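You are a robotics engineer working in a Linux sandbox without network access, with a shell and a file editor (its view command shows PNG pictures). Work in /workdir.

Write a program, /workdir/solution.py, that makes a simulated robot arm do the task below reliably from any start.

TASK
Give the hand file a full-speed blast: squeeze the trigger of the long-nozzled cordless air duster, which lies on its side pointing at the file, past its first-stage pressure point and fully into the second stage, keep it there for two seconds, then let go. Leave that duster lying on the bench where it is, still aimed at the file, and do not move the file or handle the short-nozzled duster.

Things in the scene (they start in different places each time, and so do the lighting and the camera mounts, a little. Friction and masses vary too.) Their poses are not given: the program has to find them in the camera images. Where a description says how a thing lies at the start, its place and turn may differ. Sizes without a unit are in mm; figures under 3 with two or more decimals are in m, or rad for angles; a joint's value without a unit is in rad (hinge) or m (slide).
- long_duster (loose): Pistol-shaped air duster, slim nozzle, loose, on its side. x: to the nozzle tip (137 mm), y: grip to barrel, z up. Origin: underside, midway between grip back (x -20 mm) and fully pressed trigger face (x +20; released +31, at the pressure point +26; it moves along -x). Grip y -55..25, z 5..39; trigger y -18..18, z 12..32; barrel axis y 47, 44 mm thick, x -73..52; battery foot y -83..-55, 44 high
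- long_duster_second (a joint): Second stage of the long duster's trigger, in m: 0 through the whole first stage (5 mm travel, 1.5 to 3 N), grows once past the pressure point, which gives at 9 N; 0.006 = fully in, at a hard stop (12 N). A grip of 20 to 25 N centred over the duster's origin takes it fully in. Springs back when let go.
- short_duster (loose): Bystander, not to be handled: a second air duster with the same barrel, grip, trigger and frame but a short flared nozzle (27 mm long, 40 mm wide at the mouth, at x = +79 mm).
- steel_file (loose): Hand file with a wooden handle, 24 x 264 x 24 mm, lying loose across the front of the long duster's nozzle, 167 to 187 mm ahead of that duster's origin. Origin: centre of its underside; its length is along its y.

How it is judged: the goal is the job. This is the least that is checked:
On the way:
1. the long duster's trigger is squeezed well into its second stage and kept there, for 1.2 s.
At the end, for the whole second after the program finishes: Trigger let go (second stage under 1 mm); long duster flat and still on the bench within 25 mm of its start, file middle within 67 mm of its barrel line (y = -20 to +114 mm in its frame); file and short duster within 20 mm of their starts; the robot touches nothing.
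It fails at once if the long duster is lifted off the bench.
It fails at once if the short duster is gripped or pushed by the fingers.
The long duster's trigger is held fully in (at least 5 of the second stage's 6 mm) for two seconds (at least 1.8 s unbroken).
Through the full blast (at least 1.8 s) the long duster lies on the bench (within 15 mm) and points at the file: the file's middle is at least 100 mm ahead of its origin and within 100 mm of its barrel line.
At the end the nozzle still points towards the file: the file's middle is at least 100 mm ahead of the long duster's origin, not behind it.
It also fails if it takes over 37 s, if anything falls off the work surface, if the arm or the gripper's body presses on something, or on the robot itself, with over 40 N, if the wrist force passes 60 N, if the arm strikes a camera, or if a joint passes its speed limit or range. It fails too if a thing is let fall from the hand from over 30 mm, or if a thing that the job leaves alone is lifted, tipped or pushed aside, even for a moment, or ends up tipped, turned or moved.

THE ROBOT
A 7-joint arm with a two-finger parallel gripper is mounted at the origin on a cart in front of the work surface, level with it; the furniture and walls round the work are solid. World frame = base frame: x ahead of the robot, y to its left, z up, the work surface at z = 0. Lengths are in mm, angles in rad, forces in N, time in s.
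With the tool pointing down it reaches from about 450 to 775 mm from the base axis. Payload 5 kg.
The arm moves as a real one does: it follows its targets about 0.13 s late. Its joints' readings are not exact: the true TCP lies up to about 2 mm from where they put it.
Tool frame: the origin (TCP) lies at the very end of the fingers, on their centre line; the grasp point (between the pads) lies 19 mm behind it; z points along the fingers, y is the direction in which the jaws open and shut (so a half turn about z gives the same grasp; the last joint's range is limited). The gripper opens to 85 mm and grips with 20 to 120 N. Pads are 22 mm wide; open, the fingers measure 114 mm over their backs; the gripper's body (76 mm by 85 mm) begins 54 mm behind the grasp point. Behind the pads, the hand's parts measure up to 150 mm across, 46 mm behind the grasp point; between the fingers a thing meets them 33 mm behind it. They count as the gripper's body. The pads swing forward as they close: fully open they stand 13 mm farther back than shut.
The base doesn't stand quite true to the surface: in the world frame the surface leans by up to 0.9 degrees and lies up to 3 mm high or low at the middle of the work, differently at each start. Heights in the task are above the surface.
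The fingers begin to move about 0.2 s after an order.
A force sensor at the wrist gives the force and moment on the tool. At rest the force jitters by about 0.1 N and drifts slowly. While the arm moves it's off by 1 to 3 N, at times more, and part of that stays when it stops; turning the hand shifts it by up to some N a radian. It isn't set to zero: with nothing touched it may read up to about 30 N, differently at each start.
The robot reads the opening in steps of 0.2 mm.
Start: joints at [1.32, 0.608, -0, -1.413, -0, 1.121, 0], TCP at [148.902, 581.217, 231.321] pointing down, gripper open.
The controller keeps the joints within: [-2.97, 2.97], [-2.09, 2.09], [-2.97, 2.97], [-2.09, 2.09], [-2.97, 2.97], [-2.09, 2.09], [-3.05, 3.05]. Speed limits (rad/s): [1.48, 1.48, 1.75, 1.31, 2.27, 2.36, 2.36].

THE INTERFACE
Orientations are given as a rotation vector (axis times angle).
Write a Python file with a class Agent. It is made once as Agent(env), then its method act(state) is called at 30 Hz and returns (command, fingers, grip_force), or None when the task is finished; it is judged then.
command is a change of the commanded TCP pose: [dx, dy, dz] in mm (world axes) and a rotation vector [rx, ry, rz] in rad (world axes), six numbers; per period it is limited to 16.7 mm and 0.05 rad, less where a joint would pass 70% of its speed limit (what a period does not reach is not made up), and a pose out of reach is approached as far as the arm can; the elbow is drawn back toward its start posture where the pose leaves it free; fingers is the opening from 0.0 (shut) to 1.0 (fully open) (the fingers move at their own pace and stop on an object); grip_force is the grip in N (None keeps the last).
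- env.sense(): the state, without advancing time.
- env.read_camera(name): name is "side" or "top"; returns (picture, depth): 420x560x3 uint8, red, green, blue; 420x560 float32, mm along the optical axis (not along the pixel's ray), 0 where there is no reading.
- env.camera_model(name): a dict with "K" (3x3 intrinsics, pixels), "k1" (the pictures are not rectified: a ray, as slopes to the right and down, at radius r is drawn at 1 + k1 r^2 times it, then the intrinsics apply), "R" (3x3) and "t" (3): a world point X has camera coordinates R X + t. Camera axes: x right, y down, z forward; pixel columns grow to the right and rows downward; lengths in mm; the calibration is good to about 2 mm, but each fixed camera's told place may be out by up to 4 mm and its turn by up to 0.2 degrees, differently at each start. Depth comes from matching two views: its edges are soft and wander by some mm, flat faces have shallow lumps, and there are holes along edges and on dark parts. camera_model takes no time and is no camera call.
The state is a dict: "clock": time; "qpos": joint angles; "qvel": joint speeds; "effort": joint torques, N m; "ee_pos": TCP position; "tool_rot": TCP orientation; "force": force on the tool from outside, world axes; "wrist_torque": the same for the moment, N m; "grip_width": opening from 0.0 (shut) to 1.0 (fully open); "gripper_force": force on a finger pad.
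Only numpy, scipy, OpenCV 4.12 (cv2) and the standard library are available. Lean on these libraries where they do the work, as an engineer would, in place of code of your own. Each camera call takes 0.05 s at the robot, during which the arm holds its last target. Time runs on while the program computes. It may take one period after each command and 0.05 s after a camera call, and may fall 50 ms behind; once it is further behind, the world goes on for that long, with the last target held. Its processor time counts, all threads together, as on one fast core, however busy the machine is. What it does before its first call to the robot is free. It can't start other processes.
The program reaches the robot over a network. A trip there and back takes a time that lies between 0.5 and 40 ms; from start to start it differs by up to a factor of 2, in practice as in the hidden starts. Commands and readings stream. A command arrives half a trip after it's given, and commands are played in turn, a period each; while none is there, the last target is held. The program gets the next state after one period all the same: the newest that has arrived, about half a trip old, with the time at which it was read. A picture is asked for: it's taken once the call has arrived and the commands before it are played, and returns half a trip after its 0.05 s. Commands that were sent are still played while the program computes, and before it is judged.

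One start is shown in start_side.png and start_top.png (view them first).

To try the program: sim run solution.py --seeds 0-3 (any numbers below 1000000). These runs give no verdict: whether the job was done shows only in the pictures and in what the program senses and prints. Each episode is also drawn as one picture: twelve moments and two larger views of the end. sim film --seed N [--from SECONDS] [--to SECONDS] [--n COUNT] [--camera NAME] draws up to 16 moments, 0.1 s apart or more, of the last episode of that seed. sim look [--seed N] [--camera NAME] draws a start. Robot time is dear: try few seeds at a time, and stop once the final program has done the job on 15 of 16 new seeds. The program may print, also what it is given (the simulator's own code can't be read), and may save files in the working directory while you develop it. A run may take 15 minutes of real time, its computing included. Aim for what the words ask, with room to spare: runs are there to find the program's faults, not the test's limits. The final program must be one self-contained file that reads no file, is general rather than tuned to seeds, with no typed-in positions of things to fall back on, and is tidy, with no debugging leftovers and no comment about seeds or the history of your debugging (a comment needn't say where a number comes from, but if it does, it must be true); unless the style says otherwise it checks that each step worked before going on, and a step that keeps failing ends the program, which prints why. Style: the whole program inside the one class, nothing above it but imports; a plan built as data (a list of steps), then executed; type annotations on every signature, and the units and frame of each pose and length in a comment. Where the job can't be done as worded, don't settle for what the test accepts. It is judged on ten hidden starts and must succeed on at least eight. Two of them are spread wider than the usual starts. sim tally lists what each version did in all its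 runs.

View /workdir/start_side.png

View /workdir/start_top.png

```bash
cd /workdir; ls -la; sim --help; sim run --help; sim look --help; sim film --help
```

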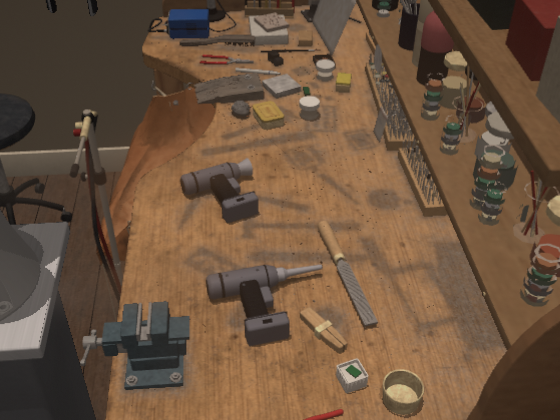

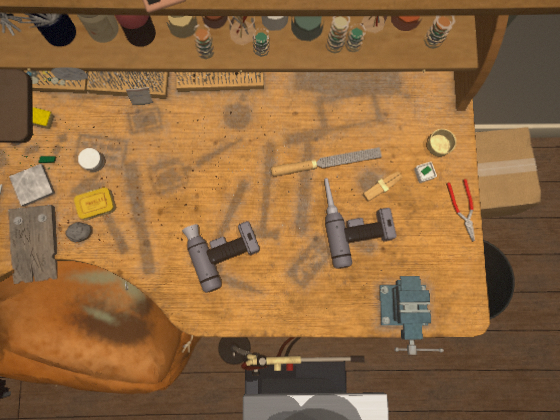

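```text
total 680
drwxr-xr-x  3 agent agent   4096 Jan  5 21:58 .
drwxr-xr-x 23 root  root    4096 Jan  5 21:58 ..
drwxr-xr-x  2 agent agent   4096 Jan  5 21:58 pics
-rw-r--r--  1 agent agent 311242 Jan  1  1970 start_side.png
-rw-r--r--  1 agent agent 371161 Jan  1  1970 start_top.png
usage: sim [-h] {run,look,film,tally} ...

positional arguments:
  {run,look,film,tally}

options:
  -h, --help            show this help message and exit
usage: sim run [-h] [--seeds SEEDS] [--film] program

positional arguments:
  program

options:
  -h, --help     show this help message and exit
  --seeds SEEDS
  --film
usage: sim look [-h] [--seed SEED] [--camera CAMERA]

options:
  -h, --help       show this help message and exit
  --seed SEED
  --camera CAMERA
usage: sim film [-h] [--seed SEED] [--from START] [--to STOP] [--n N]
                [--camera CAMERA]

options:
  -h, --help       show this help message and exit
  --seed SEED
  --from START
  --to STOP
  --n N
  --camera CAMERA
```

```bash
cd /workdir; mkdir -p data; cat > capture.py <<'E'
import numpy as np, pickle, time, os
class Agent:
    def __init__(self, env): self.env=env
    def act(self, s):
        e=self.env
        d={'state':s}
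        for c in ('top','side'):
            d[c]=dict(model=e.camera_model(c), frames=[e.read_camera(c) for _ in range(4)])
        n=len(os.listdir('/workdir/data'))
        pickle.dump(d,open('/workdir/data/c_%d_%d.pkl'%(time.time()*1000,os.getpid()),'wb'))
        print(s, d['top']['model'], d['side']['model'])
        return None
E
sim run capture.py --seeds 0-5; ls data pics; for s in 1 2; do sim look --seed $s --camera top; done; python -c "import matplotlib; print(1)"
```

```text
seed 0: ran (1.73 s)
  peaks (forces smoothed over 0.04 s; joint_speed as a share of its limit): {'wrist_N': 0.04, 'joint_speed': 0.0}
  printed:
    {'clock': 0.0, 'qpos': array([ 1.31998969e+00,  6.07794451e-01,  1.96418118e-05, -1.41319572e+00,
           -2.56515335e-07,  1.12057287e+00,  1.94239467e-05]), 'qvel': array([-0.00181894, -0.00119624, -0.00146053, -0.00011262,  0.00096292,
            0.00377059,  0.00016533]), 'effort': array([-2.13820343e-01, -5.83839559e+01, -5.19994150e-01,  2.37899056e+01,
           -6.64995521e-01,  2.82710512e-02,  6.16517273e-02]), 'ee_pos': array([148.90017772, 581.22877013, 231.32596449]), 'tool_rot': array([-2.48182560e+00, -1.92613020e+00, -2.61583407e-05]), 'force': array([  6.75647715,  12.88238149, -21.57138163]), 'wrist_torque': array([ 0.33322613, -0.40969284, -0.14296477]), 'gripper_force': 0.0, 'grip_width': 1.0} {'K': array([[584.1444582 ,   0.        , 276.56039896],
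           [  0.        , 584.1444582 , 208.20523928],
           [  0.        ,   0.        ,   1.        ]]), 'k1': 0.0682125777886424, 'R': array([[-0.00330223, -0.99996883, -0.00717228],
           [-0.98013663,  0.00465882, -0.19826869],
           [ 0.19829592,  0.00637509, -0.98012146]]), 't': array([ 113.97286104,  562.86002791, 1240.07157037])} {'K': array([[684.48218569,   0.        , 275.11782883],
           [  0.        , 684.48218569, 207.22412315],
           [  0.        ,   0.        ,   1.        ]]), 'k1': 0.019058795849984125, 'R': array([[ 0.99196935, -0.12510926, -0.01856005],
           [-0.09439489, -0.63465406, -0.76700967],
           [ 0.0841808 ,  0.76260206, -0.64136705]]), 't': array([-532.87116731,  138.03824618, 1221.71617154])}
seed 1: ran (1.72 s)
  peaks (forces smoothed over 0.04 s; joint_speed as a share of its limit): {'wrist_N': 0.02, 'joint_speed': 0.0}
  printed:
    {'clock': 0.0, 'qpos': array([ 1.32000220e+00,  6.07805830e-01,  2.41333229e-06, -1.41320816e+00,
            3.40349783e-06,  1.12060609e+00, -5.19166710e-06]), 'qvel': array([-1.37033213e-03,  7.76788341e-05,  1.88216226e-03,  1.74993539e-03,
            1.10888583e-03,  1.63353385e-03,  7.92201879e-04]), 'effort': array([-7.58790386e-01, -5.78937207e+01, -7.44708784e-01,  2.40384755e+01,
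           -6.32930799e-01,  2.09365630e-02,  6.05673758e-02]), 'ee_pos': array([148.89710372, 581.21170299, 231.31465953]), 'tool_rot': array([ 2.48181568e+00,  1.92616504e+00, -3.83092801e-05]), 'force': array([  1.88978678, -12.35499248,  -5.56446481]), 'wrist_torque': array([-0.13775203,  0.02689273, -0.12983982]), 'gripper_force': 0.0, 'grip_width': 1.0} {'K': array([[584.1444582 ,   0.        , 276.56039896],
           [  0.        , 584.1444582 , 208.20523928],
           [  0.        ,   0.        ,   1.        ]]), 'k1': 0.0682125777886424, 'R': array([[-0.01903639, -0.99980189,  0.00581347],
           [-0.98659883,  0.01784195, -0.16218636],
           [ 0.16205051, -0.008823  , -0.98674302]]), 't': array([ 102.62251695,  533.18010087, 1255.71820501])} {'K': array([[684.48218569,   0.        , 275.11782883],
           [  0.        , 684.48218569, 207.22412315],
           [  0.        ,   0.        ,   1.        ]]), 'k1': 0.019058795849984125, 'R': array([[ 0.9945166 , -0.10254956, -0.02050154],
           [-0.08402851, -0.66687899, -0.74041314],
           [ 0.06225699,  0.73807588, -0.67183932]]), 't': array([-538.18347454,  114.6196779 , 1244.67581661])}
seed 2: ran (1.72 s)
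  peaks (forces smoothed over 0.04 s; joint_speed as a share of its limit): {'wrist_N': 0.02, 'joint_speed': 0.0}
  printed:
    {'clock': 0.0, 'qpos': array([ 1.32001898e+00,  6.07806240e-01,  1.04341367e-05, -1.41319697e+00,
           -1.00553075e-05,  1.12061608e+00,  3.05171819e-06]), 'qvel': array([ 1.09304482e-03,  7.28678656e-04,  1.09885548e-03, -1.35060633e-03,
            7.82163241e-04,  5.47625755e-05,  2.47762610e-04]), 'effort': array([-8.40267022e-02, -5.84719628e+01, -5.27769438e-01,  2.37500244e+01,
           -6.40174636e-01,  4.03813700e-02, -1.06680805e-02]), 'ee_pos': array([148.88702931, 581.21661042, 231.31844221]), 'tool_rot': array([ 2.48179116e+00,  1.92618771e+00, -3.00676085e-05]), 'force': array([ -0.50609026,  -4.64730963, -18.53162809]), 'wrist_torque': array([ 0.13591591,  0.2684866 , -0.07290884]), 'gripper_force': 0.0, 'grip_width': 1.0} {'K': array([[584.1444582 ,   0.        , 276.56039896],
           [  0.        , 584.1444582 , 208.20523928],
           [  0.        ,   0.        ,   1.        ]]), 'k1': 0.0682125777886424, 'R': array([[-0.02859093, -0.99942259, -0.01835855],
           [-0.98032673,  0.03162354, -0.19483187],
           [ 0.19529994,  0.01242696, -0.98066483]]), 't': array([ 115.43505123,  543.23497178, 1263.83761212])} {'K': array([[684.48218569,   0.        , 275.11782883],
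           [  0.        , 684.48218569, 207.22412315],
           [  0.        ,   0.        ,   1.        ]]), 'k1': 0.019058795849984125, 'R': array([[ 0.99330749, -0.11486242, -0.01211829],
           [-0.08202399, -0.62765113, -0.77416157],
           [ 0.08131601,  0.76997447, -0.63287204]]), 't': array([-549.32049994,  154.28201123, 1230.59504098])}
seed 3: ran (1.72 s)
  peaks (forces smoothed over 0.04 s; joint_speed as a share of its limit): {'wrist_N': 0.03, 'joint_speed': 0.0}
  printed:
    {'clock': 0.0, 'qpos': array([ 1.32000696e+00,  6.07804113e-01, -2.05919515e-06, -1.41319828e+00,
            2.03910515e-05,  1.12059920e+00,  7.00551038e-06]), 'qvel': array([ 1.94780544e-04,  9.17892190e-04, -3.77654333e-04, -8.90242124e-04,
           -1.12797712e-04, -1.44053884e-04,  3.05520189e-06]), 'effort': array([  0.76504363, -58.34059343,  -0.11718173,  23.72843617,
            -0.60920898,   0.07122171,   0.07457573]), 'ee_pos': array([148.8940829 , 581.21966109, 231.31924681]), 'tool_rot': array([-2.48183762e+00, -1.92614527e+00,  2.76457910e-05]), 'force': array([6.10300582, 0.03636904, 0.68891167]), 'wrist_torque': array([ 0.00227132, -0.08510527, -0.0518562 ]), 'gripper_force': 0.0, 'grip_width': 1.0} {'K': array([[584.1444582 ,   0.        , 276.56039896],
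           [  0.        , 584.1444582 , 208.20523928],
           [  0.        ,   0.        ,   1.        ]]), 'k1': 0.0682125777886424, 'R': array([[-0.01225635, -0.99986812, -0.01065503],
           [-0.98054303,  0.01410596, -0.19579681],
           [ 0.19592128,  0.00804796, -0.9805866 ]]), 't': array([ 107.94534607,  543.1600952 , 1254.68950064])} {'K': array([[684.48218569,   0.        , 275.11782883],
           [  0.        , 684.48218569, 207.22412315],
           [  0.        ,   0.        ,   1.        ]]), 'k1': 0.019058795849984125, 'R': array([[ 0.99395056, -0.10381579,  0.03584077],
           [-0.04002671, -0.64630204, -0.76203119],
           [ 0.10227483,  0.75598674, -0.64654769]]), 't': array([-548.88402817,  106.52843452, 1221.62277579])}
seed 4: ran (1.72 s)
  peaks (forces smoothed over 0.04 s; joint_speed as a share of its limit): {'wrist_N': 0.02, 'joint_speed': 0.0}
  printed:
    {'clock': 0.0, 'qpos': array([ 1.32000518e+00,  6.07806473e-01,  6.75014469e-06, -1.41318820e+00,
            6.20815943e-06,  1.12059869e+00, -2.00035503e-05]), 'qvel': array([-0.00052473, -0.00108348, -0.00062363, -0.00010352,  0.00050083,
           -0.000524  ,  0.00011176]), 'effort': array([-5.14958785e-01, -5.79831014e+01, -7.23297182e-01,  2.39841437e+01,
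           -6.96796040e-01,  8.56565456e-02, -2.69478224e-02]), 'ee_pos': array([148.8951383 , 581.22416204, 231.32146075]), 'tool_rot': array([-2.48180125e+00, -1.92619386e+00,  9.97622145e-06]), 'force': array([-15.2580819 ,  -1.3315627 ,  -4.58349209]), 'wrist_torque': array([ 0.02195803,  0.4743894 , -0.15665759]), 'gripper_force': 0.0, 'grip_width': 1.0} {'K': array([[584.1444582 ,   0.        , 276.56039896],
           [  0.        , 584.1444582 , 208.20523928],
           [  0.        ,   0.        ,   1.        ]]), 'k1': 0.0682125777886424, 'R': array([[-0.07314737, -0.99731871, -0.00220137],
           [-0.97875674,  0.07220951, -0.19188805],
           [ 0.19153251, -0.0118815 , -0.98141435]]), 't': array([ 131.22662414,  561.25656374, 1239.71154533])} {'K': array([[684.48218569,   0.        , 275.11782883],
           [  0.        , 684.48218569, 207.22412315],
           [  0.        ,   0.        ,   1.        ]]), 'k1': 0.019058795849984125, 'R': array([[ 0.99429052, -0.1063641 ,  0.0085467 ],
           [-0.06383988, -0.65712564, -0.7510728 ],
           [ 0.08550343,  0.74623895, -0.66016407]]), 't': array([-553.53384708,  129.01925466, 1232.44364625])}
seed 5: ran (1.72 s)
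  peaks (forces smoothed over 0.04 s; joint_speed as a share of its limit): {'wrist_N': 0.03, 'joint_speed': 0.0}
  printed:
    {'clock': 0.0, 'qpos': array([ 1.32000779e+00,  6.07793228e-01,  3.62168678e-06, -1.41321735e+00,
            8.49733108e-06,  1.12058314e+00, -2.37554218e-05]), 'qvel': array([-0.00092538, -0.00158463,  0.00048557, -0.00026754,  0.00065754,
           -0.00248955, -0.00109851]), 'effort': array([-2.30122059e-01, -5.86009420e+01, -5.51325636e-01,  2.36333130e+01,
           -6.92339962e-01,  2.85981547e-02,  8.89816931e-02]), 'ee_pos': array([148.89288733, 581.21705346, 231.31890739]), 'tool_rot': array([-2.48179856e+00, -1.92619734e+00,  1.06919497e-05]), 'force': array([  2.90482601, -15.13658036,  -2.97524305]), 'wrist_torque': array([-0.88953621, -0.28819568,  0.61836101]), 'gripper_force': 0.0, 'grip_width': 1.0} {'K': array([[584.1444582 ,   0.        , 276.56039896],
           [  0.        , 584.1444582 , 208.20523928],
           [  0.        ,   0.        ,   1.        ]]), 'k1': 0.0682125777886424, 'R': array([[-0.03610016, -0.99921598, -0.01625466],
           [-0.97814296,  0.03866237, -0.20430752],
           [ 0.20477578,  0.00852385, -0.97877179]]), 't': array([ 116.84371002,  549.96446926, 1260.66181057])} {'K': array([[684.48218569,   0.        , 275.11782883],
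           [  0.        , 684.48218569, 207.22412315],
           [  0.        ,   0.        ,   1.        ]]), 'k1': 0.019058795849984125, 'R': array([[ 0.99566717, -0.0913625 , -0.01731396],
           [-0.07114177, -0.62852168, -0.77453169],
           [ 0.05988095,  0.77240753, -0.63229809]]), 't': array([-535.14064273,  136.21763416, 1238.08533837])}
6 run
data:
c_1799186440772_861.pkl
c_1799186440824_864.pkl
c_1799186441037_862.pkl
c_1799186441082_865.pkl
c_1799186446607_908.pkl
c_1799186446671_905.pkl

pics:
picture: /workdir/pics/look_1.png
picture: /workdir/pics/look_2.png
Traceback (most recent call last):
  File "<string>", line 1, in <module>
    import matplotlib; print(1)
    ^^^^^^^^^^^^^^^^^
ModuleNotFoundError: No module named 'matplotlib'
```

```bash
cd /workdir; cat > viz.py <<'E'
import numpy as np, pickle, glob, cv2
def cloud(m, depth):
    h,w=depth.shape
    uv=np.stack(np.meshgrid(np.arange(w),np.arange(h)),-1).reshape(-1,1,2).astype(np.float64)
    r=cv2.undistortPoints(uv,m['K'],np.array([m['k1'],0,0,0])).reshape(h,w,2)
    P=np.dstack([r,np.ones((h,w))])*depth[...,None]
    return (P-m['t'])@m['R']
if __name__=='__main__':
    rows=[]
    for f in sorted(glob.glob('data/*.pkl')):
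        d=pickle.load(open(f,'rb'))
        row=[]
        for c in ('top','side'):
            im,dp=d[c]['frames'][0]
            D=np.array([x[1] for x in d[c]['frames']]); ok=(D>0).all(0)
            print(c,np.median(D.std(0)[ok]),(D>0).mean(),(D>0).any(0).mean())
            P=cloud(d[c]['model'],dp)
            z=cv2.applyColorMap(np.clip((P[...,2]+10)*255/70,0,255).astype(np.uint8),cv2.COLORMAP_TURBO); z[dp==0]=0
            row+= [im[...,::-1],z] if c=='top' else [z]
        rows.append(np.hstack(row))
    cv2.imwrite('v1.png',np.vstack(rows[:3]));cv2.imwrite('v2.png',np.vstack(rows[3:6]))
    cv2.imwrite('v3.png',cv2.resize(np.hstack([rows[0][120:320,170:430],rows[0][120:320,730:990]]),None,fx=3.5,fy=3.5,interpolation=cv2.INTER_CUBIC))
E
python viz.py
```

View /workdir/v1.png

View /workdir/v2.png

View /workdir/v3.png

```text
top 2.523411 0.9576743197278912 0.9838180272108844
side 2.4355211 0.9497534013605442 0.9814583333333333
top 2.62351 0.9575276360544218 0.9835671768707483
side 2.458335 0.9473086734693877 0.9789243197278912
top 2.6542068 0.9584236819727892 0.9843494897959184
side 2.4713392 0.9454730017006803 0.977640306122449
top 2.5972605 0.9632610544217687 0.9860841836734694
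side 2.4015975 0.9494292091836735 0.9786522108843537
top 2.6476464 0.9586298894557823 0.9851232993197279
side 2.4505322 0.9436235119047619 0.9771981292517007
top 2.5079713 0.9585756802721088 0.9828103741496599
side 2.4254498 0.9484343112244898 0.9784948979591837
```

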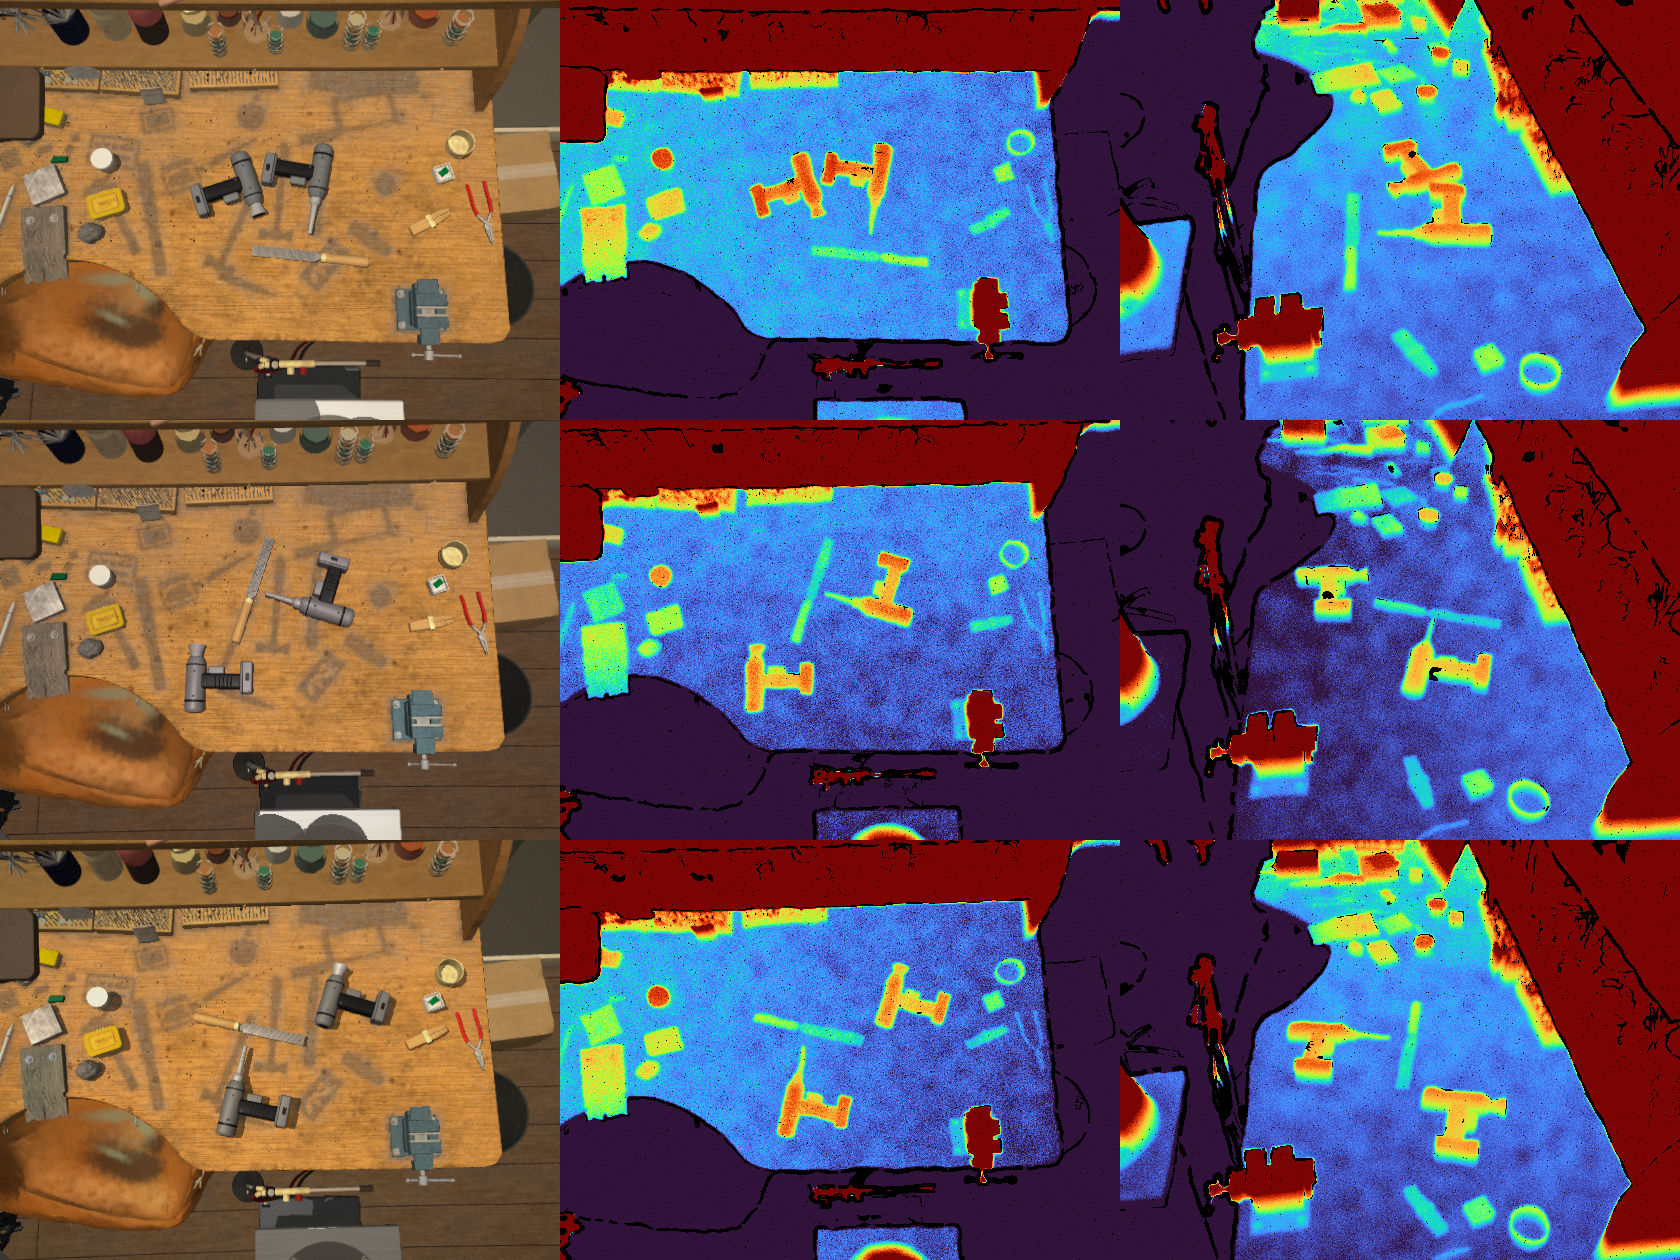

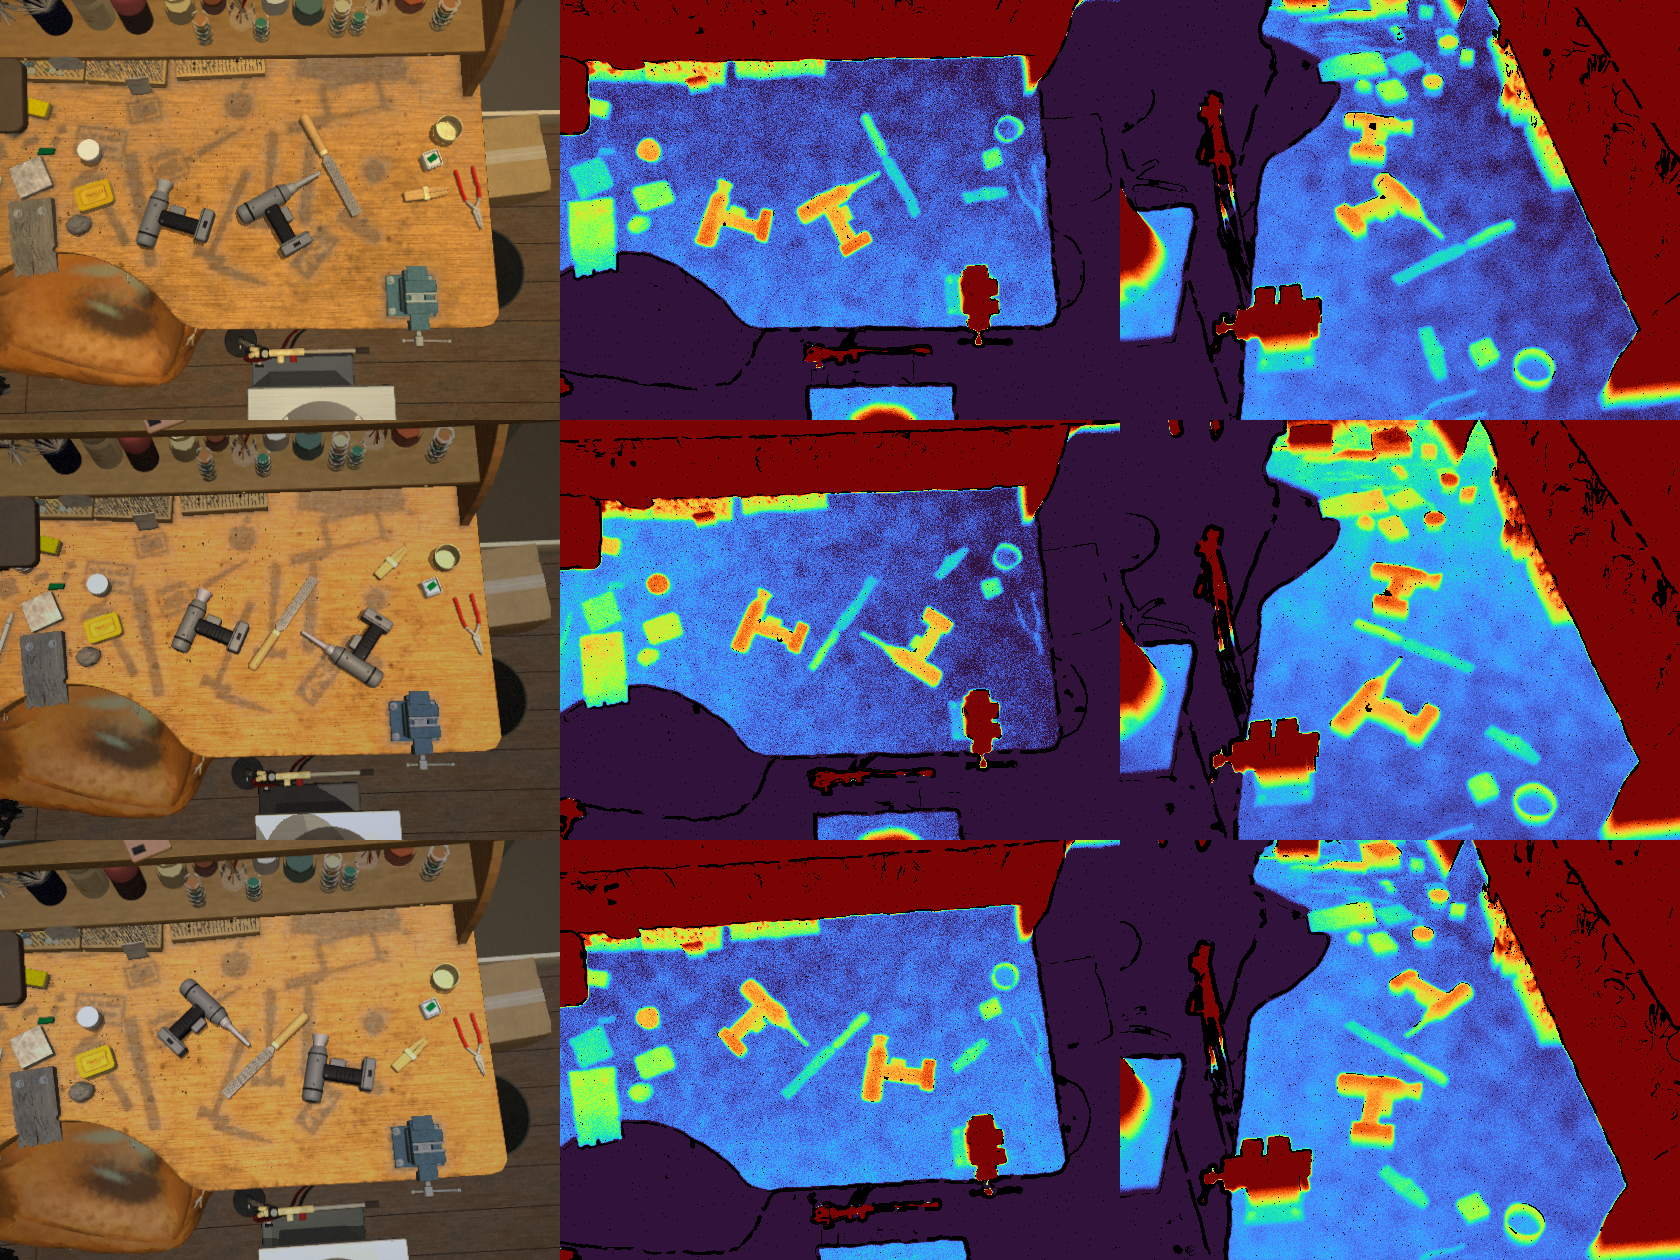

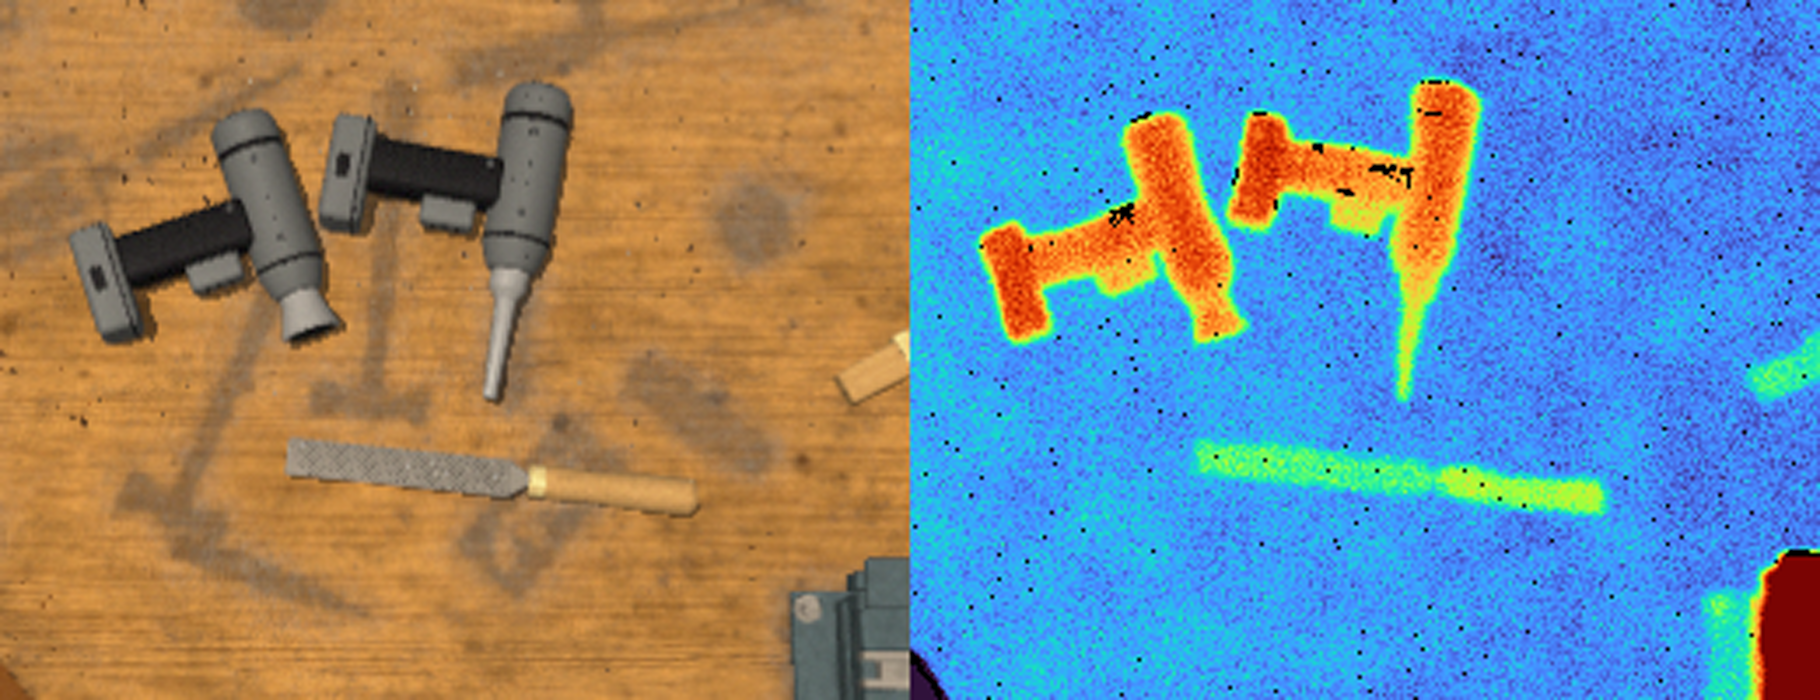

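```bash
cd /workdir; cat > viz2.py <<'E'
from viz import *
H=np.full((550,800),-50.)
for f in sorted(glob.glob('data/*.pkl'))[:2]:
    d=pickle.load(open(f,'rb'))
    for c in ('top','side'):
        dp=d[c]['frames'][0][1]; m=d[c]['model']; print(c,-m['R'].T@m['t'])
        P=cloud(m,dp)[dp>0]
        i=((1200-P[:,0])/2.5).astype(int); j=((1100-P[:,1])/2.5).astype(int)
        k=(i>=0)&(i<550)&(j>=0)&(j<800)
        np.maximum.at(H,(i[k],j[k]),P[k,2])
z=cv2.applyColorMap(np.clip((H+50)*255/550,0,255).astype(np.uint8),cv2.COLORMAP_TURBO)
z=cv2.resize(z,None,fx=2,fy=2,interpolation=cv2.INTER_NEAREST)
for r in (450,600,775): cv2.circle(z,(880,960),int(r/1.25),(255,255,255))
for k,h in enumerate(range(0,501,50)):
    c=cv2.applyColorMap(np.uint8([[(h+50)*255/550]]),cv2.COLORMAP_TURBO)[0,0].tolist()
    cv2.putText(z,str(h),(1500,40+30*k),0,.8,c,2)
cv2.imwrite('v1.png',z)
E
python viz2.py; ls pics
```

View /workdir/v1.png

```text
top [ 306.15496     103.44148038 1327.83572941]
side [ 438.77693021 -910.7438463   879.55505461]
top [ 288.09448218   90.17162356 1337.83088521]
side [ 424.88630724 -911.66390024  890.68779546]
look_1.png
look_2.png
```

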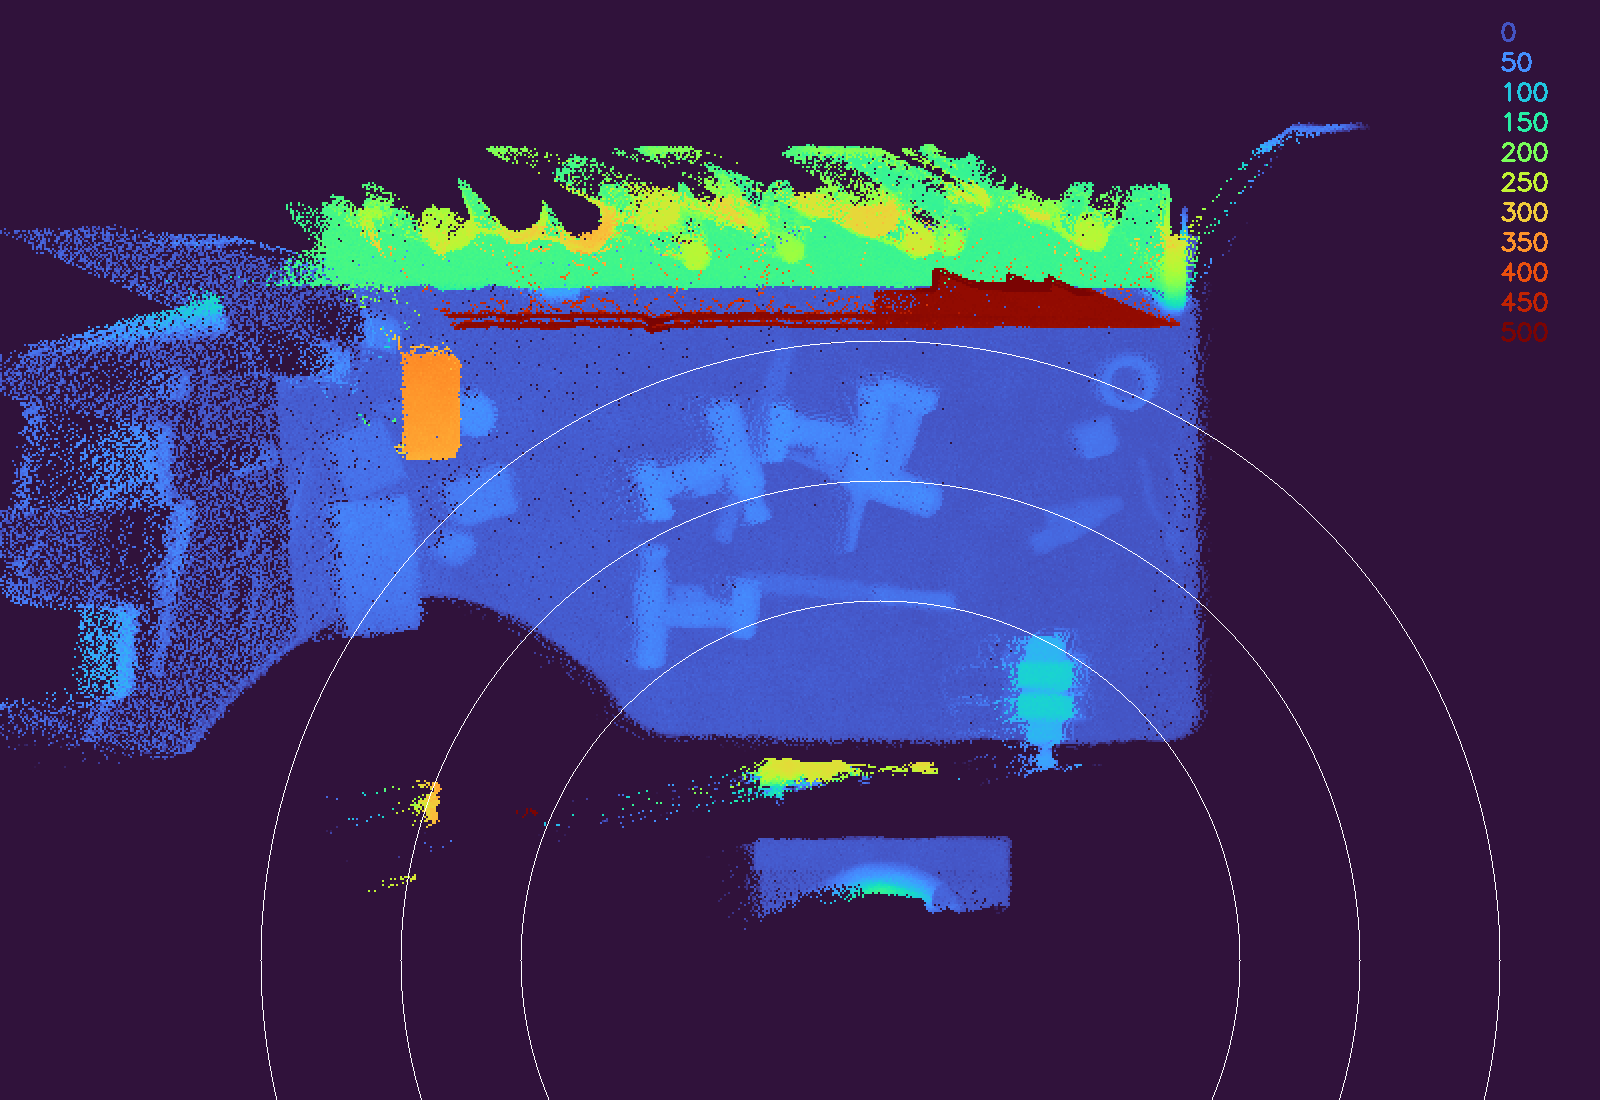

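```bash
cd /workdir; cat > solution.py <<'E'
from typing import Any, Callable, Iterator, NamedTuple, Optional

import cv2
import numpy as np
from scipy.optimize import least_squares
from scipy.spatial import cKDTree
from scipy.spatial.transform import Rotation


class Agent:
    """Squeezes the long duster's trigger from above while the duster lies on the bench.

    Units are mm, rad, N and s throughout. Frames:
      world:  the robot's base; x ahead, y left, z up.
      bench:  world x and y, with z the height above the bench as a camera sees it.
      duster: origin under the grip; x to the nozzle, y from grip to barrel, z up.
    """

    class Step(NamedTuple):
        """One entry of the plan: action(*args) yields once per control period."""

        name: str
        action: Callable[..., Iterator[None]]
        args: tuple = ()
        tries: int = 1

    class StepFailed(Exception):
        """A step's own check showed that it did not work."""

    PERIOD = 1 / 30  # s
    CAMERAS = ("top", "side")
    FRAMES = 5  # depth pictures averaged per look

    # Search for the duster (mm).
    SEARCH_X = (280.0, 850.0)  # world: the bench within reach, plus a duster's length
    SEARCH_Y = (-480.0, 560.0)  # world
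    CELL = 3.0  # side of a height map cell
    MAX_MISMATCH = 9.0  # rms height difference between the map and the duster's shape
    MAX_DISAGREEMENT = 20.0  # between the places that the two cameras give

    # TCP positions (mm, duster frame).
    HOVER = (4.0, 0.0, 110.0)
    ASTRIDE = (4.0, 0.0, 8.0)  # open jaws either side of the grip and the released trigger
    CENTRED = (0.0, 0.0, 8.0)

    # Gripper.
    STROKE = 85.0  # mm between the open pads
    PRESSED_GAP = (38.0, 40.7)  # mm between the pads with the trigger at its stop
    GRIP_FORCES = (24.0, 32.0, 40.0)  # N, tried in turn
    BLAST_TIME = 2.0  # s

    # Arm.
    FAST, SLOW = 300.0, 60.0  # mm/s, mean TCP speeds
    TURN_RATE = 0.7  # rad/s, mean
    FREE_FORCE = 25.0  # N, change in wrist force that stops a fast move
    TOUCH_FORCE = 10.0  # N, the same close to the duster
    ARRIVED = 1.5  # mm between the TCP and its target

    def __init__(self, env: Any) -> None:
        self.env = env
        self.state = env.sense()
        # TCP poses in the world frame: positions in mm, orientations as rotations.
        self.home_pos = np.array(self.state["ee_pos"], float)
        self.home_rot = Rotation.from_rotvec(self.state["tool_rot"])
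        self.target_pos, self.target_rot = self.home_pos, self.home_rot
        self.sent_pos, self.sent_rot = self.home_pos, self.home_rot
        self.fingers = 1.0
        self.grip_force = self.GRIP_FORCES[0]
        # The long duster's starting pose in the world frame (mm), set by find_duster.
        self.duster_pos: Optional[np.ndarray] = None
        self.duster_rot: Optional[Rotation] = None
        self.run = self.execute(self.make_plan())

    # ------------------------------------------------------------------ plan

    def make_plan(self) -> list[Step]:
        step = self.Step
        return [
            step("find the long duster", self.find_duster, tries=3),
            step("move above its grip", self.approach, tries=2),
            step("lower the jaws round the grip", self.straddle, tries=2),
            step("squeeze the trigger fully in", self.squeeze, tries=2),
            step("hold the blast", self.hold, (self.BLAST_TIME,)),
            step("let go", self.release, tries=2),
            step("rise clear", self.rise, tries=2),
            step("move out of the cameras' view", self.go_home, tries=2),
            step("check that the duster stayed put", self.check_duster, tries=2),
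        ]

    def execute(self, plan: list[Step]) -> Iterator[None]:
        """Runs the steps in turn; one that keeps failing ends the program."""
        for step in plan:
            for attempt in range(1, step.tries + 1):
                try:
                    yield from step.action(*step.args)
                    break
                except self.StepFailed as why:
                    print(f"'{step.name}' failed (try {attempt} of {step.tries}): {why}")
            else:
                print(f"Stopping: could not {step.name}.")
                yield from self.back_out()
                return
        print("Done.")

    def act(self, state: dict) -> Optional[tuple[np.ndarray, float, float]]:
        self.state = state
        try:
            next(self.run)
        except StopIteration:
            return None
        shift = self.target_pos - self.sent_pos  # mm, world
        turn = (self.target_rot * self.sent_rot.inv()).as_rotvec()  # rad, world
        self.sent_pos, self.sent_rot = self.target_pos, self.target_rot
        return np.r_[shift, turn], self.fingers, self.grip_force

    # ----------------------------------------------------------------- steps

    def find_duster(self) -> Iterator[None]:
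        self.duster_pos, self.duster_rot = self.locate_duster()
        print(f"Long duster at {self.duster_pos.round(1)} mm, heading {self.heading(self.duster_rot):.2f} rad.")
        yield

    def approach(self) -> Iterator[None]:
        """Points the tool down with the jaws along the duster's x, the way round that suits the last joint."""
        hover = self.from_duster(self.HOVER)  # mm, world
        jaws_along_x = self.duster_rot * Rotation.from_matrix([[0, 1, 0], [1, 0, 0], [0, 0, -1]])
        base_turn = np.arctan2(hover[1], hover[0]) - np.arctan2(self.home_pos[1], self.home_pos[0])
        untwisted = Rotation.from_euler("z", base_turn) * self.home_rot
        rot = min(
            (jaws_along_x, jaws_along_x * Rotation.from_euler("z", np.pi)),
            key=lambda choice: (choice * untwisted.inv()).magnitude(),
        )
        yield from self.move(self.on_transit_arc(hover), rot, self.FAST, self.FREE_FORCE)
        yield from self.move(hover, rot, self.FAST / 2, self.FREE_FORCE)

    def straddle(self) -> Iterator[None]:
        try:
            for point in (self.ASTRIDE, self.CENTRED):
                yield from self.move(self.from_duster(point), self.target_rot, self.SLOW, self.TOUCH_FORCE)
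        except self.StepFailed:
            yield from self.rise()
            raise

    def squeeze(self) -> Iterator[None]:
        yield from self.ramp_fingers(0.0, 40.0)
        for self.grip_force in self.GRIP_FORCES:
            yield from self.wait(0.3)
            if self.trigger_is_in():
                return
        gap = self.gap()
        yield from self.release()
        raise self.StepFailed(f"the pads stopped {gap:.1f} mm apart")

    def hold(self, duration: float) -> Iterator[None]:
        for _ in self.wait(duration):
            if not self.trigger_is_in():
                raise self.StepFailed(f"the pads slipped to {self.gap():.1f} mm apart")
            yield

    def release(self) -> Iterator[None]:
        self.fingers = self.state["grip_width"]
        yield from self.ramp_fingers(self.STROKE, 30.0)
        yield from self.wait(0.5)
        if self.gap() < self.STROKE - 5.0:
            raise self.StepFailed(f"the jaws opened to only {self.gap():.1f} mm")

    def rise(self) -> Iterator[None]:
        yield from self.move(self.from_duster(self.HOVER), self.target_rot, self.SLOW, self.FREE_FORCE)

    def go_home(self) -> Iterator[None]:
        yield from self.move(self.on_transit_arc(self.target_pos), self.target_rot, self.FAST / 2, self.FREE_FORCE)
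        yield from self.move(self.home_pos, self.home_rot, self.FAST, self.FREE_FORCE)

    def check_duster(self) -> Iterator[None]:
        pos, rot = self.locate_duster()
        shift = self.duster_rot.inv().apply(pos - self.duster_pos)[:2]  # mm, duster frame
        turn = self.heading(self.duster_rot.inv() * rot)
        print(f"The duster moved by {shift.round(1)} mm and turned by {turn:.3f} rad.")
        if np.linalg.norm(shift) > 20.0 or abs(turn) > 0.15:
            raise self.StepFailed("it no longer lies as it did")
        yield

    def back_out(self) -> Iterator[None]:
        if self.duster_pos is None or self.target_pos[2] > self.from_duster(self.HOVER)[2] - 5.0:
            return
        try:
            yield from self.release()
            yield from self.rise()
        except self.StepFailed as why:
            print(f"Could not back out: {why}")

    # ---------------------------------------------------------------- motion

    def move(self, pos: np.ndarray, rot: Rotation, speed: float, max_force: float) -> Iterator[None]:
        """Moves the TCP round the base axis to pos (mm, world) and rot (world); stops on contact."""
        start, end = self.to_cylindrical(self.target_pos), self.to_cylindrical(pos)
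        start_rot = self.target_rot
        turn = (rot * start_rot.inv()).as_rotvec()
        duration = max(np.linalg.norm(pos - self.target_pos) / speed, np.linalg.norm(turn) / self.TURN_RATE, 0.3)
        rest_force = np.array(self.state["force"])
        for phase in np.linspace(0, np.pi, int(duration / self.PERIOD) + 2)[1:]:
            share = (1 - np.cos(phase)) / 2
            radius, bearing, z = start + share * (end - start)
            self.target_pos = np.array([radius * np.cos(bearing), radius * np.sin(bearing), z])
            self.target_rot = Rotation.from_rotvec(share * turn) * start_rot
            yield
            push = np.linalg.norm(self.state["force"] - rest_force)
            if push > max_force:
                raise self.StepFailed(f"the hand met something ({push:.0f} N)")
        yield from self.wait(0.35)
        miss = np.linalg.norm(self.state["ee_pos"] - pos)
        reached_rot = Rotation.from_rotvec(self.state["tool_rot"])
        twist = (rot * reached_rot.inv()).magnitude()
        if miss > self.ARRIVED or twist > 0.02:
            self.target_pos = self.sent_pos = np.array(self.state["ee_pos"])
            self.target_rot = self.sent_rot = reached_rot
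            raise self.StepFailed(f"the hand stopped {miss:.1f} mm and {twist:.3f} rad from its target")

    def ramp_fingers(self, gap: float, speed: float) -> Iterator[None]:
        goal = gap / self.STROKE
        count = int(abs(goal - self.fingers) * self.STROKE / speed / self.PERIOD) + 2
        for opening in np.linspace(self.fingers, goal, count):
            self.fingers = float(opening)
            yield

    def wait(self, duration: float) -> Iterator[None]:
        end = self.state["clock"] + duration
        while self.state["clock"] < end:
            yield

    def gap(self) -> float:
        """The distance between the pads, in mm."""
        return self.state["grip_width"] * self.STROKE

    def trigger_is_in(self) -> bool:
        return self.PRESSED_GAP[0] <= self.gap() <= self.PRESSED_GAP[1]

    def from_duster(self, point: tuple[float, float, float]) -> np.ndarray:
        """Takes a point (mm) from the duster frame to the world frame."""
        return self.duster_pos + self.duster_rot.apply(point)

    def on_transit_arc(self, pos: np.ndarray) -> np.ndarray:
        """The point (mm, world) on pos's bearing at the start height, no farther out than the start."""
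        scale = min(1.0, np.hypot(*self.home_pos[:2]) / np.hypot(*pos[:2]))
        return np.r_[scale * pos[:2], self.home_pos[2]]

    @staticmethod
    def to_cylindrical(pos: np.ndarray) -> np.ndarray:
        """Radius (mm), bearing (rad) and height (mm) of a world point about the base axis."""
        return np.array([np.hypot(pos[0], pos[1]), np.arctan2(pos[1], pos[0]), pos[2]])

    @staticmethod
    def heading(rot: Rotation) -> float:
        """The turn about z, in rad."""
        return float(rot.as_euler("ZYX")[0])

    # ------------------------------------------------------------ perception

    def locate_duster(self) -> tuple[np.ndarray, Rotation]:
        """The long duster's origin (mm) and orientation in the world frame, averaged over the cameras."""
        clouds, planes = zip(*(self.level(self.read_cloud(name)) for name in self.CAMERAS))
        guess = self.match_shape(clouds[0])
        fits = np.array([self.refine(cloud, guess) for cloud in clouds])
        apart = np.linalg.norm(fits[0, :2] - fits[1, :2])
        if apart > self.MAX_DISAGREEMENT:
            raise self.StepFailed(f"the cameras disagree by {apart:.0f} mm")
        x, y, yaw = fits.mean(axis=0)
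        plane = np.mean(planes, axis=0)
        lean = Rotation.from_rotvec([plane[1], -plane[0], 0.0])
        return np.array([x, y, plane @ [x, y, 1.0]]), lean * Rotation.from_euler("z", yaw)

    def read_cloud(self, name: str) -> np.ndarray:
        """A camera's depth readings as points (N x 3, mm, world)."""
        model = self.env.camera_model(name)
        depths = np.array([self.env.read_camera(name)[1] for _ in range(self.FRAMES)])
        counts = (depths > 0).sum(axis=0)
        rows, cols = np.nonzero(counts > self.FRAMES // 2)
        depth = depths.sum(axis=0)[rows, cols] / counts[rows, cols]
        pixels = np.c_[cols, rows].astype(float)[:, None]
        slopes = cv2.undistortPoints(pixels, model["K"], np.array([model["k1"], 0, 0, 0]))[:, 0]
        return (np.c_[slopes * depth[:, None], depth] - model["t"]) @ model["R"]

    def level(self, cloud: np.ndarray) -> tuple[np.ndarray, np.ndarray]:
        """The search area's points in the bench frame, and the bench as world z = plane @ (x, y, 1); mm."""
        low, high = np.transpose([self.SEARCH_X, self.SEARCH_Y])
        cloud = cloud[((cloud[:, :2] > low) & (cloud[:, :2] < high)).all(axis=1)]
        design = np.c_[cloud[:, :2], np.ones(len(cloud))]
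        plane = np.zeros(3)
        for band in (20.0, 10.0, 6.0, 4.0, 4.0):  # mm either side of the plane so far
            near = np.abs(cloud[:, 2] - design @ plane) < band
            if near.sum() < 1000:
                raise self.StepFailed("the bench is not in view")
            plane = np.linalg.lstsq(design[near], cloud[near, 2], rcond=None)[0]
        return np.c_[cloud[:, :2], cloud[:, 2] - design @ plane], plane

    def match_shape(self, cloud: np.ndarray) -> np.ndarray:
        """The pose (x, y in mm, yaw; bench frame) where the long duster's relief best matches the points."""
        cloud = cloud[cloud[:, 2] < 150.0]  # leaves out what overhangs the bench
        xs, ys = np.arange(*self.SEARCH_X, self.CELL), np.arange(*self.SEARCH_Y, self.CELL)
        _, nearest = cKDTree(cloud[:, :2]).query(np.dstack(np.meshgrid(xs, ys)), distance_upper_bound=4 * self.CELL)
        heights = np.r_[cloud[:, 2], 0.0][nearest].clip(0.0, None).astype(np.float32)

        half = int(165.0 / self.CELL)  # cells from the duster's origin to beyond its nozzle tip
        ticks, levels = np.arange(-half, half + 1) * self.CELL, np.arange(1.0, 45.0, 2.0)
        grid = np.stack(np.meshgrid(ticks, ticks, levels), axis=-1)  # mm, duster frame
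        relief = ((self.duster_distance(grid) < 0) * levels).max(axis=-1).astype(np.float32)
        mask = cv2.dilate((relief > 0).astype(np.float32), cv2.getStructuringElement(cv2.MORPH_ELLIPSE, (9, 9)))
        relief = cv2.GaussianBlur(relief, (0, 0), 0.8)
        heights = np.pad(heights, half)

        matches = []
        for degrees in range(0, 360, 4):
            spin = cv2.getRotationMatrix2D((half, half), -degrees, 1.0)
            shape = cv2.warpAffine(relief, spin, relief.shape)
            weight = cv2.warpAffine(mask, spin, mask.shape, flags=cv2.INTER_NEAREST)
            cost, _, (col, row), _ = cv2.minMaxLoc(cv2.matchTemplate(heights, shape, cv2.TM_SQDIFF, mask=weight))
            matches.append((np.sqrt(cost / weight.sum()), xs[col], ys[row], np.radians(degrees)))
        mismatch, *pose = min(matches)
        self.dbg = matches
        if mismatch > self.MAX_MISMATCH:
            raise self.StepFailed(f"nothing has the long duster's shape (best match off by {mismatch:.1f} mm rms)")
        return np.array(pose)

    def refine(self, cloud: np.ndarray, pose: np.ndarray) -> np.ndarray:
        """Improves a pose (x, y in mm, yaw; bench frame) by fitting the duster's upper half to the points."""
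        upper = cloud[(cloud[:, 2] > 24.0) & (cloud[:, 2] < 55.0)]
        for reach in (14.0, 6.0):  # mm from the duster's surface
            points = upper[np.abs(self.misfit(pose, upper)) < reach]
            if len(points) < 300:
                raise self.StepFailed("a camera sees too little of the duster")
            pose = least_squares(self.misfit, pose, args=(points,), loss="cauchy", f_scale=2.0, x_scale=(1, 1, 0.02)).x
        return pose

    def misfit(self, pose: np.ndarray, points: np.ndarray) -> np.ndarray:
        return self.duster_distance(self.to_duster(pose, points))

    @staticmethod
    def to_duster(pose: np.ndarray, points: np.ndarray) -> np.ndarray:
        return Rotation.from_euler("z", -pose[2]).apply(points - [pose[0], pose[1], 0.0])

    @staticmethod
    def duster_distance(points: np.ndarray) -> np.ndarray:
        """Approximate signed distance (mm) from points (... x 3, mm, duster frame) to the long duster."""

        def box(low: tuple, high: tuple, rounding: float) -> np.ndarray:
            out = np.maximum(np.subtract(low, points), np.subtract(points, high)) + rounding
            return np.linalg.norm(out.clip(0.0, None), axis=-1) + out.max(axis=-1).clip(None, 0.0) - rounding

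        x = points[..., 0]
        radius = np.interp(x, (-73, -63, 36, 52, 66, 137), (16, 22, 22, 14, 8, 5))
        across = np.hypot(points[..., 1] - 47.0, points[..., 2] - 22.0) - radius
        barrel = np.maximum(across, np.maximum(-73.0 - x, x - 137.0))
        grip = box((-20, -60, 5), (16, 35, 39), 8.0)
        trigger = box((10, -18, 12), (31, 18, 32), 3.0)
        foot = box((-34, -83, 0), (42, -55, 44), 5.0)
        return np.minimum.reduce([barrel, grip, trigger, foot])
E
cat > off.py <<'E'
import numpy as np, pickle, glob, cv2, time
from solution import Agent
from scipy.interpolate import griddata
np.set_printoptions(precision=2,suppress=True,linewidth=200)
class Env:
    def __init__(s,d): s.d=d; s.i=0
    def sense(s): return s.d['state']
    def camera_model(s,n): return s.d[n]['model']
    def read_camera(s,n): s.i+=1; f=s.d[n]['frames']; return f[s.i%len(f)]
if __name__=='__main__':
  Hs=[];ims=[]
  gx,gy=np.meshgrid(np.arange(-100,210,.5),np.arange(100,-110,-.5))
  for f in sorted(glob.glob('data/*.pkl')):
    d=pickle.load(open(f,'rb')); a=Agent(Env(d)); t=time.process_time()
    a.MAX_MISMATCH=99
    cl,pl=zip(*(a.level(a.read_cloud(n)) for n in a.CAMERAS))
    g=a.match_shape(cl[0]); fits=np.array([a.refine(c,g) for c in cl])
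    M=np.array(a.dbg); other=M[np.hypot(M[:,1]-g[0],M[:,2]-g[1])>60,0].min()
    print('t %.1f'%(time.process_time()-t),M[:,0].min().round(1),other.round(1),g,fits[0],(fits[1]-fits[0])*[1,1,57.3],np.array([p@[*g[:2],1] for p in pl]),np.array(pl)[:,:2].ravel()*57.3)
    P=a.to_duster(fits[0],cl[0]); P=P[np.abs(P[:,:2]).max(1)<230]
    H=griddata(P[:,:2],P[:,2],(gx,gy),fill_value=0); Hs.append(H)
  H=np.median(Hs,0)
  im=cv2.applyColorMap(np.clip(H*5,0,255).astype(np.uint8),cv2.COLORMAP_TURBO)
  lv=np.arange(0.5,45,1.)
  m=np.max([(a.duster_distance(np.dstack([gx,gy,gx*0+z]))<0)*z for z in lv],0)
  cv2.drawContours(im,cv2.findContours((m>0).astype(np.uint8),1,1)[0],-1,(255,255,255))
  cv2.imwrite('v1.png',np.hstack([im,cv2.applyColorMap(np.clip(m*5,0,255).astype(np.uint8),cv2.COLORMAP_TURBO)]))
E
python off.py
```

View /workdir/v1.png

```text
t 1.2 5.6 7.5 [658.  60.   3.] [657.25  60.28   2.99] [-6.45  1.09 -1.72] [3.57 1.8 ] [-0.06  0.46 -0.21  0.54]
t 1.4 6.6 7.2 [640.   -15.     1.26] [636.35 -21.9    1.27] [4.15 6.38 0.6 ] [-0.   -4.07] [ 0.84  0.08  0.84 -0.03]
t 1.2 5.1 7.5 [418.   159.     6.07] [417.4  157.64   6.06] [-2.72  3.39 -1.33] [0.27 0.08] [0.25 0.67 0.29 0.74]
t 1.2 5.2 7.2 [517.    90.     5.24] [515.45  90.03   5.2 ] [ 4.54 -5.3  -0.09] [-1.48 -1.99] [-0.8   0.09 -0.73 -0.17]
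t 1.3 6.0 7.4 [ 514.   -102.      0.98] [ 510.05 -103.43    0.95] [1.03 1.22 1.3 ] [-4.54 -0.  ] [-0.07  0.73  0.03  0.76]
t 1.2 6.2 7.1 [661.   279.     3.84] [658.29 278.47   3.85] [ 3.87 -0.6   1.45] [-1.51 -0.6 ] [-0.6  -0.14 -0.61 -0.1 ]
```

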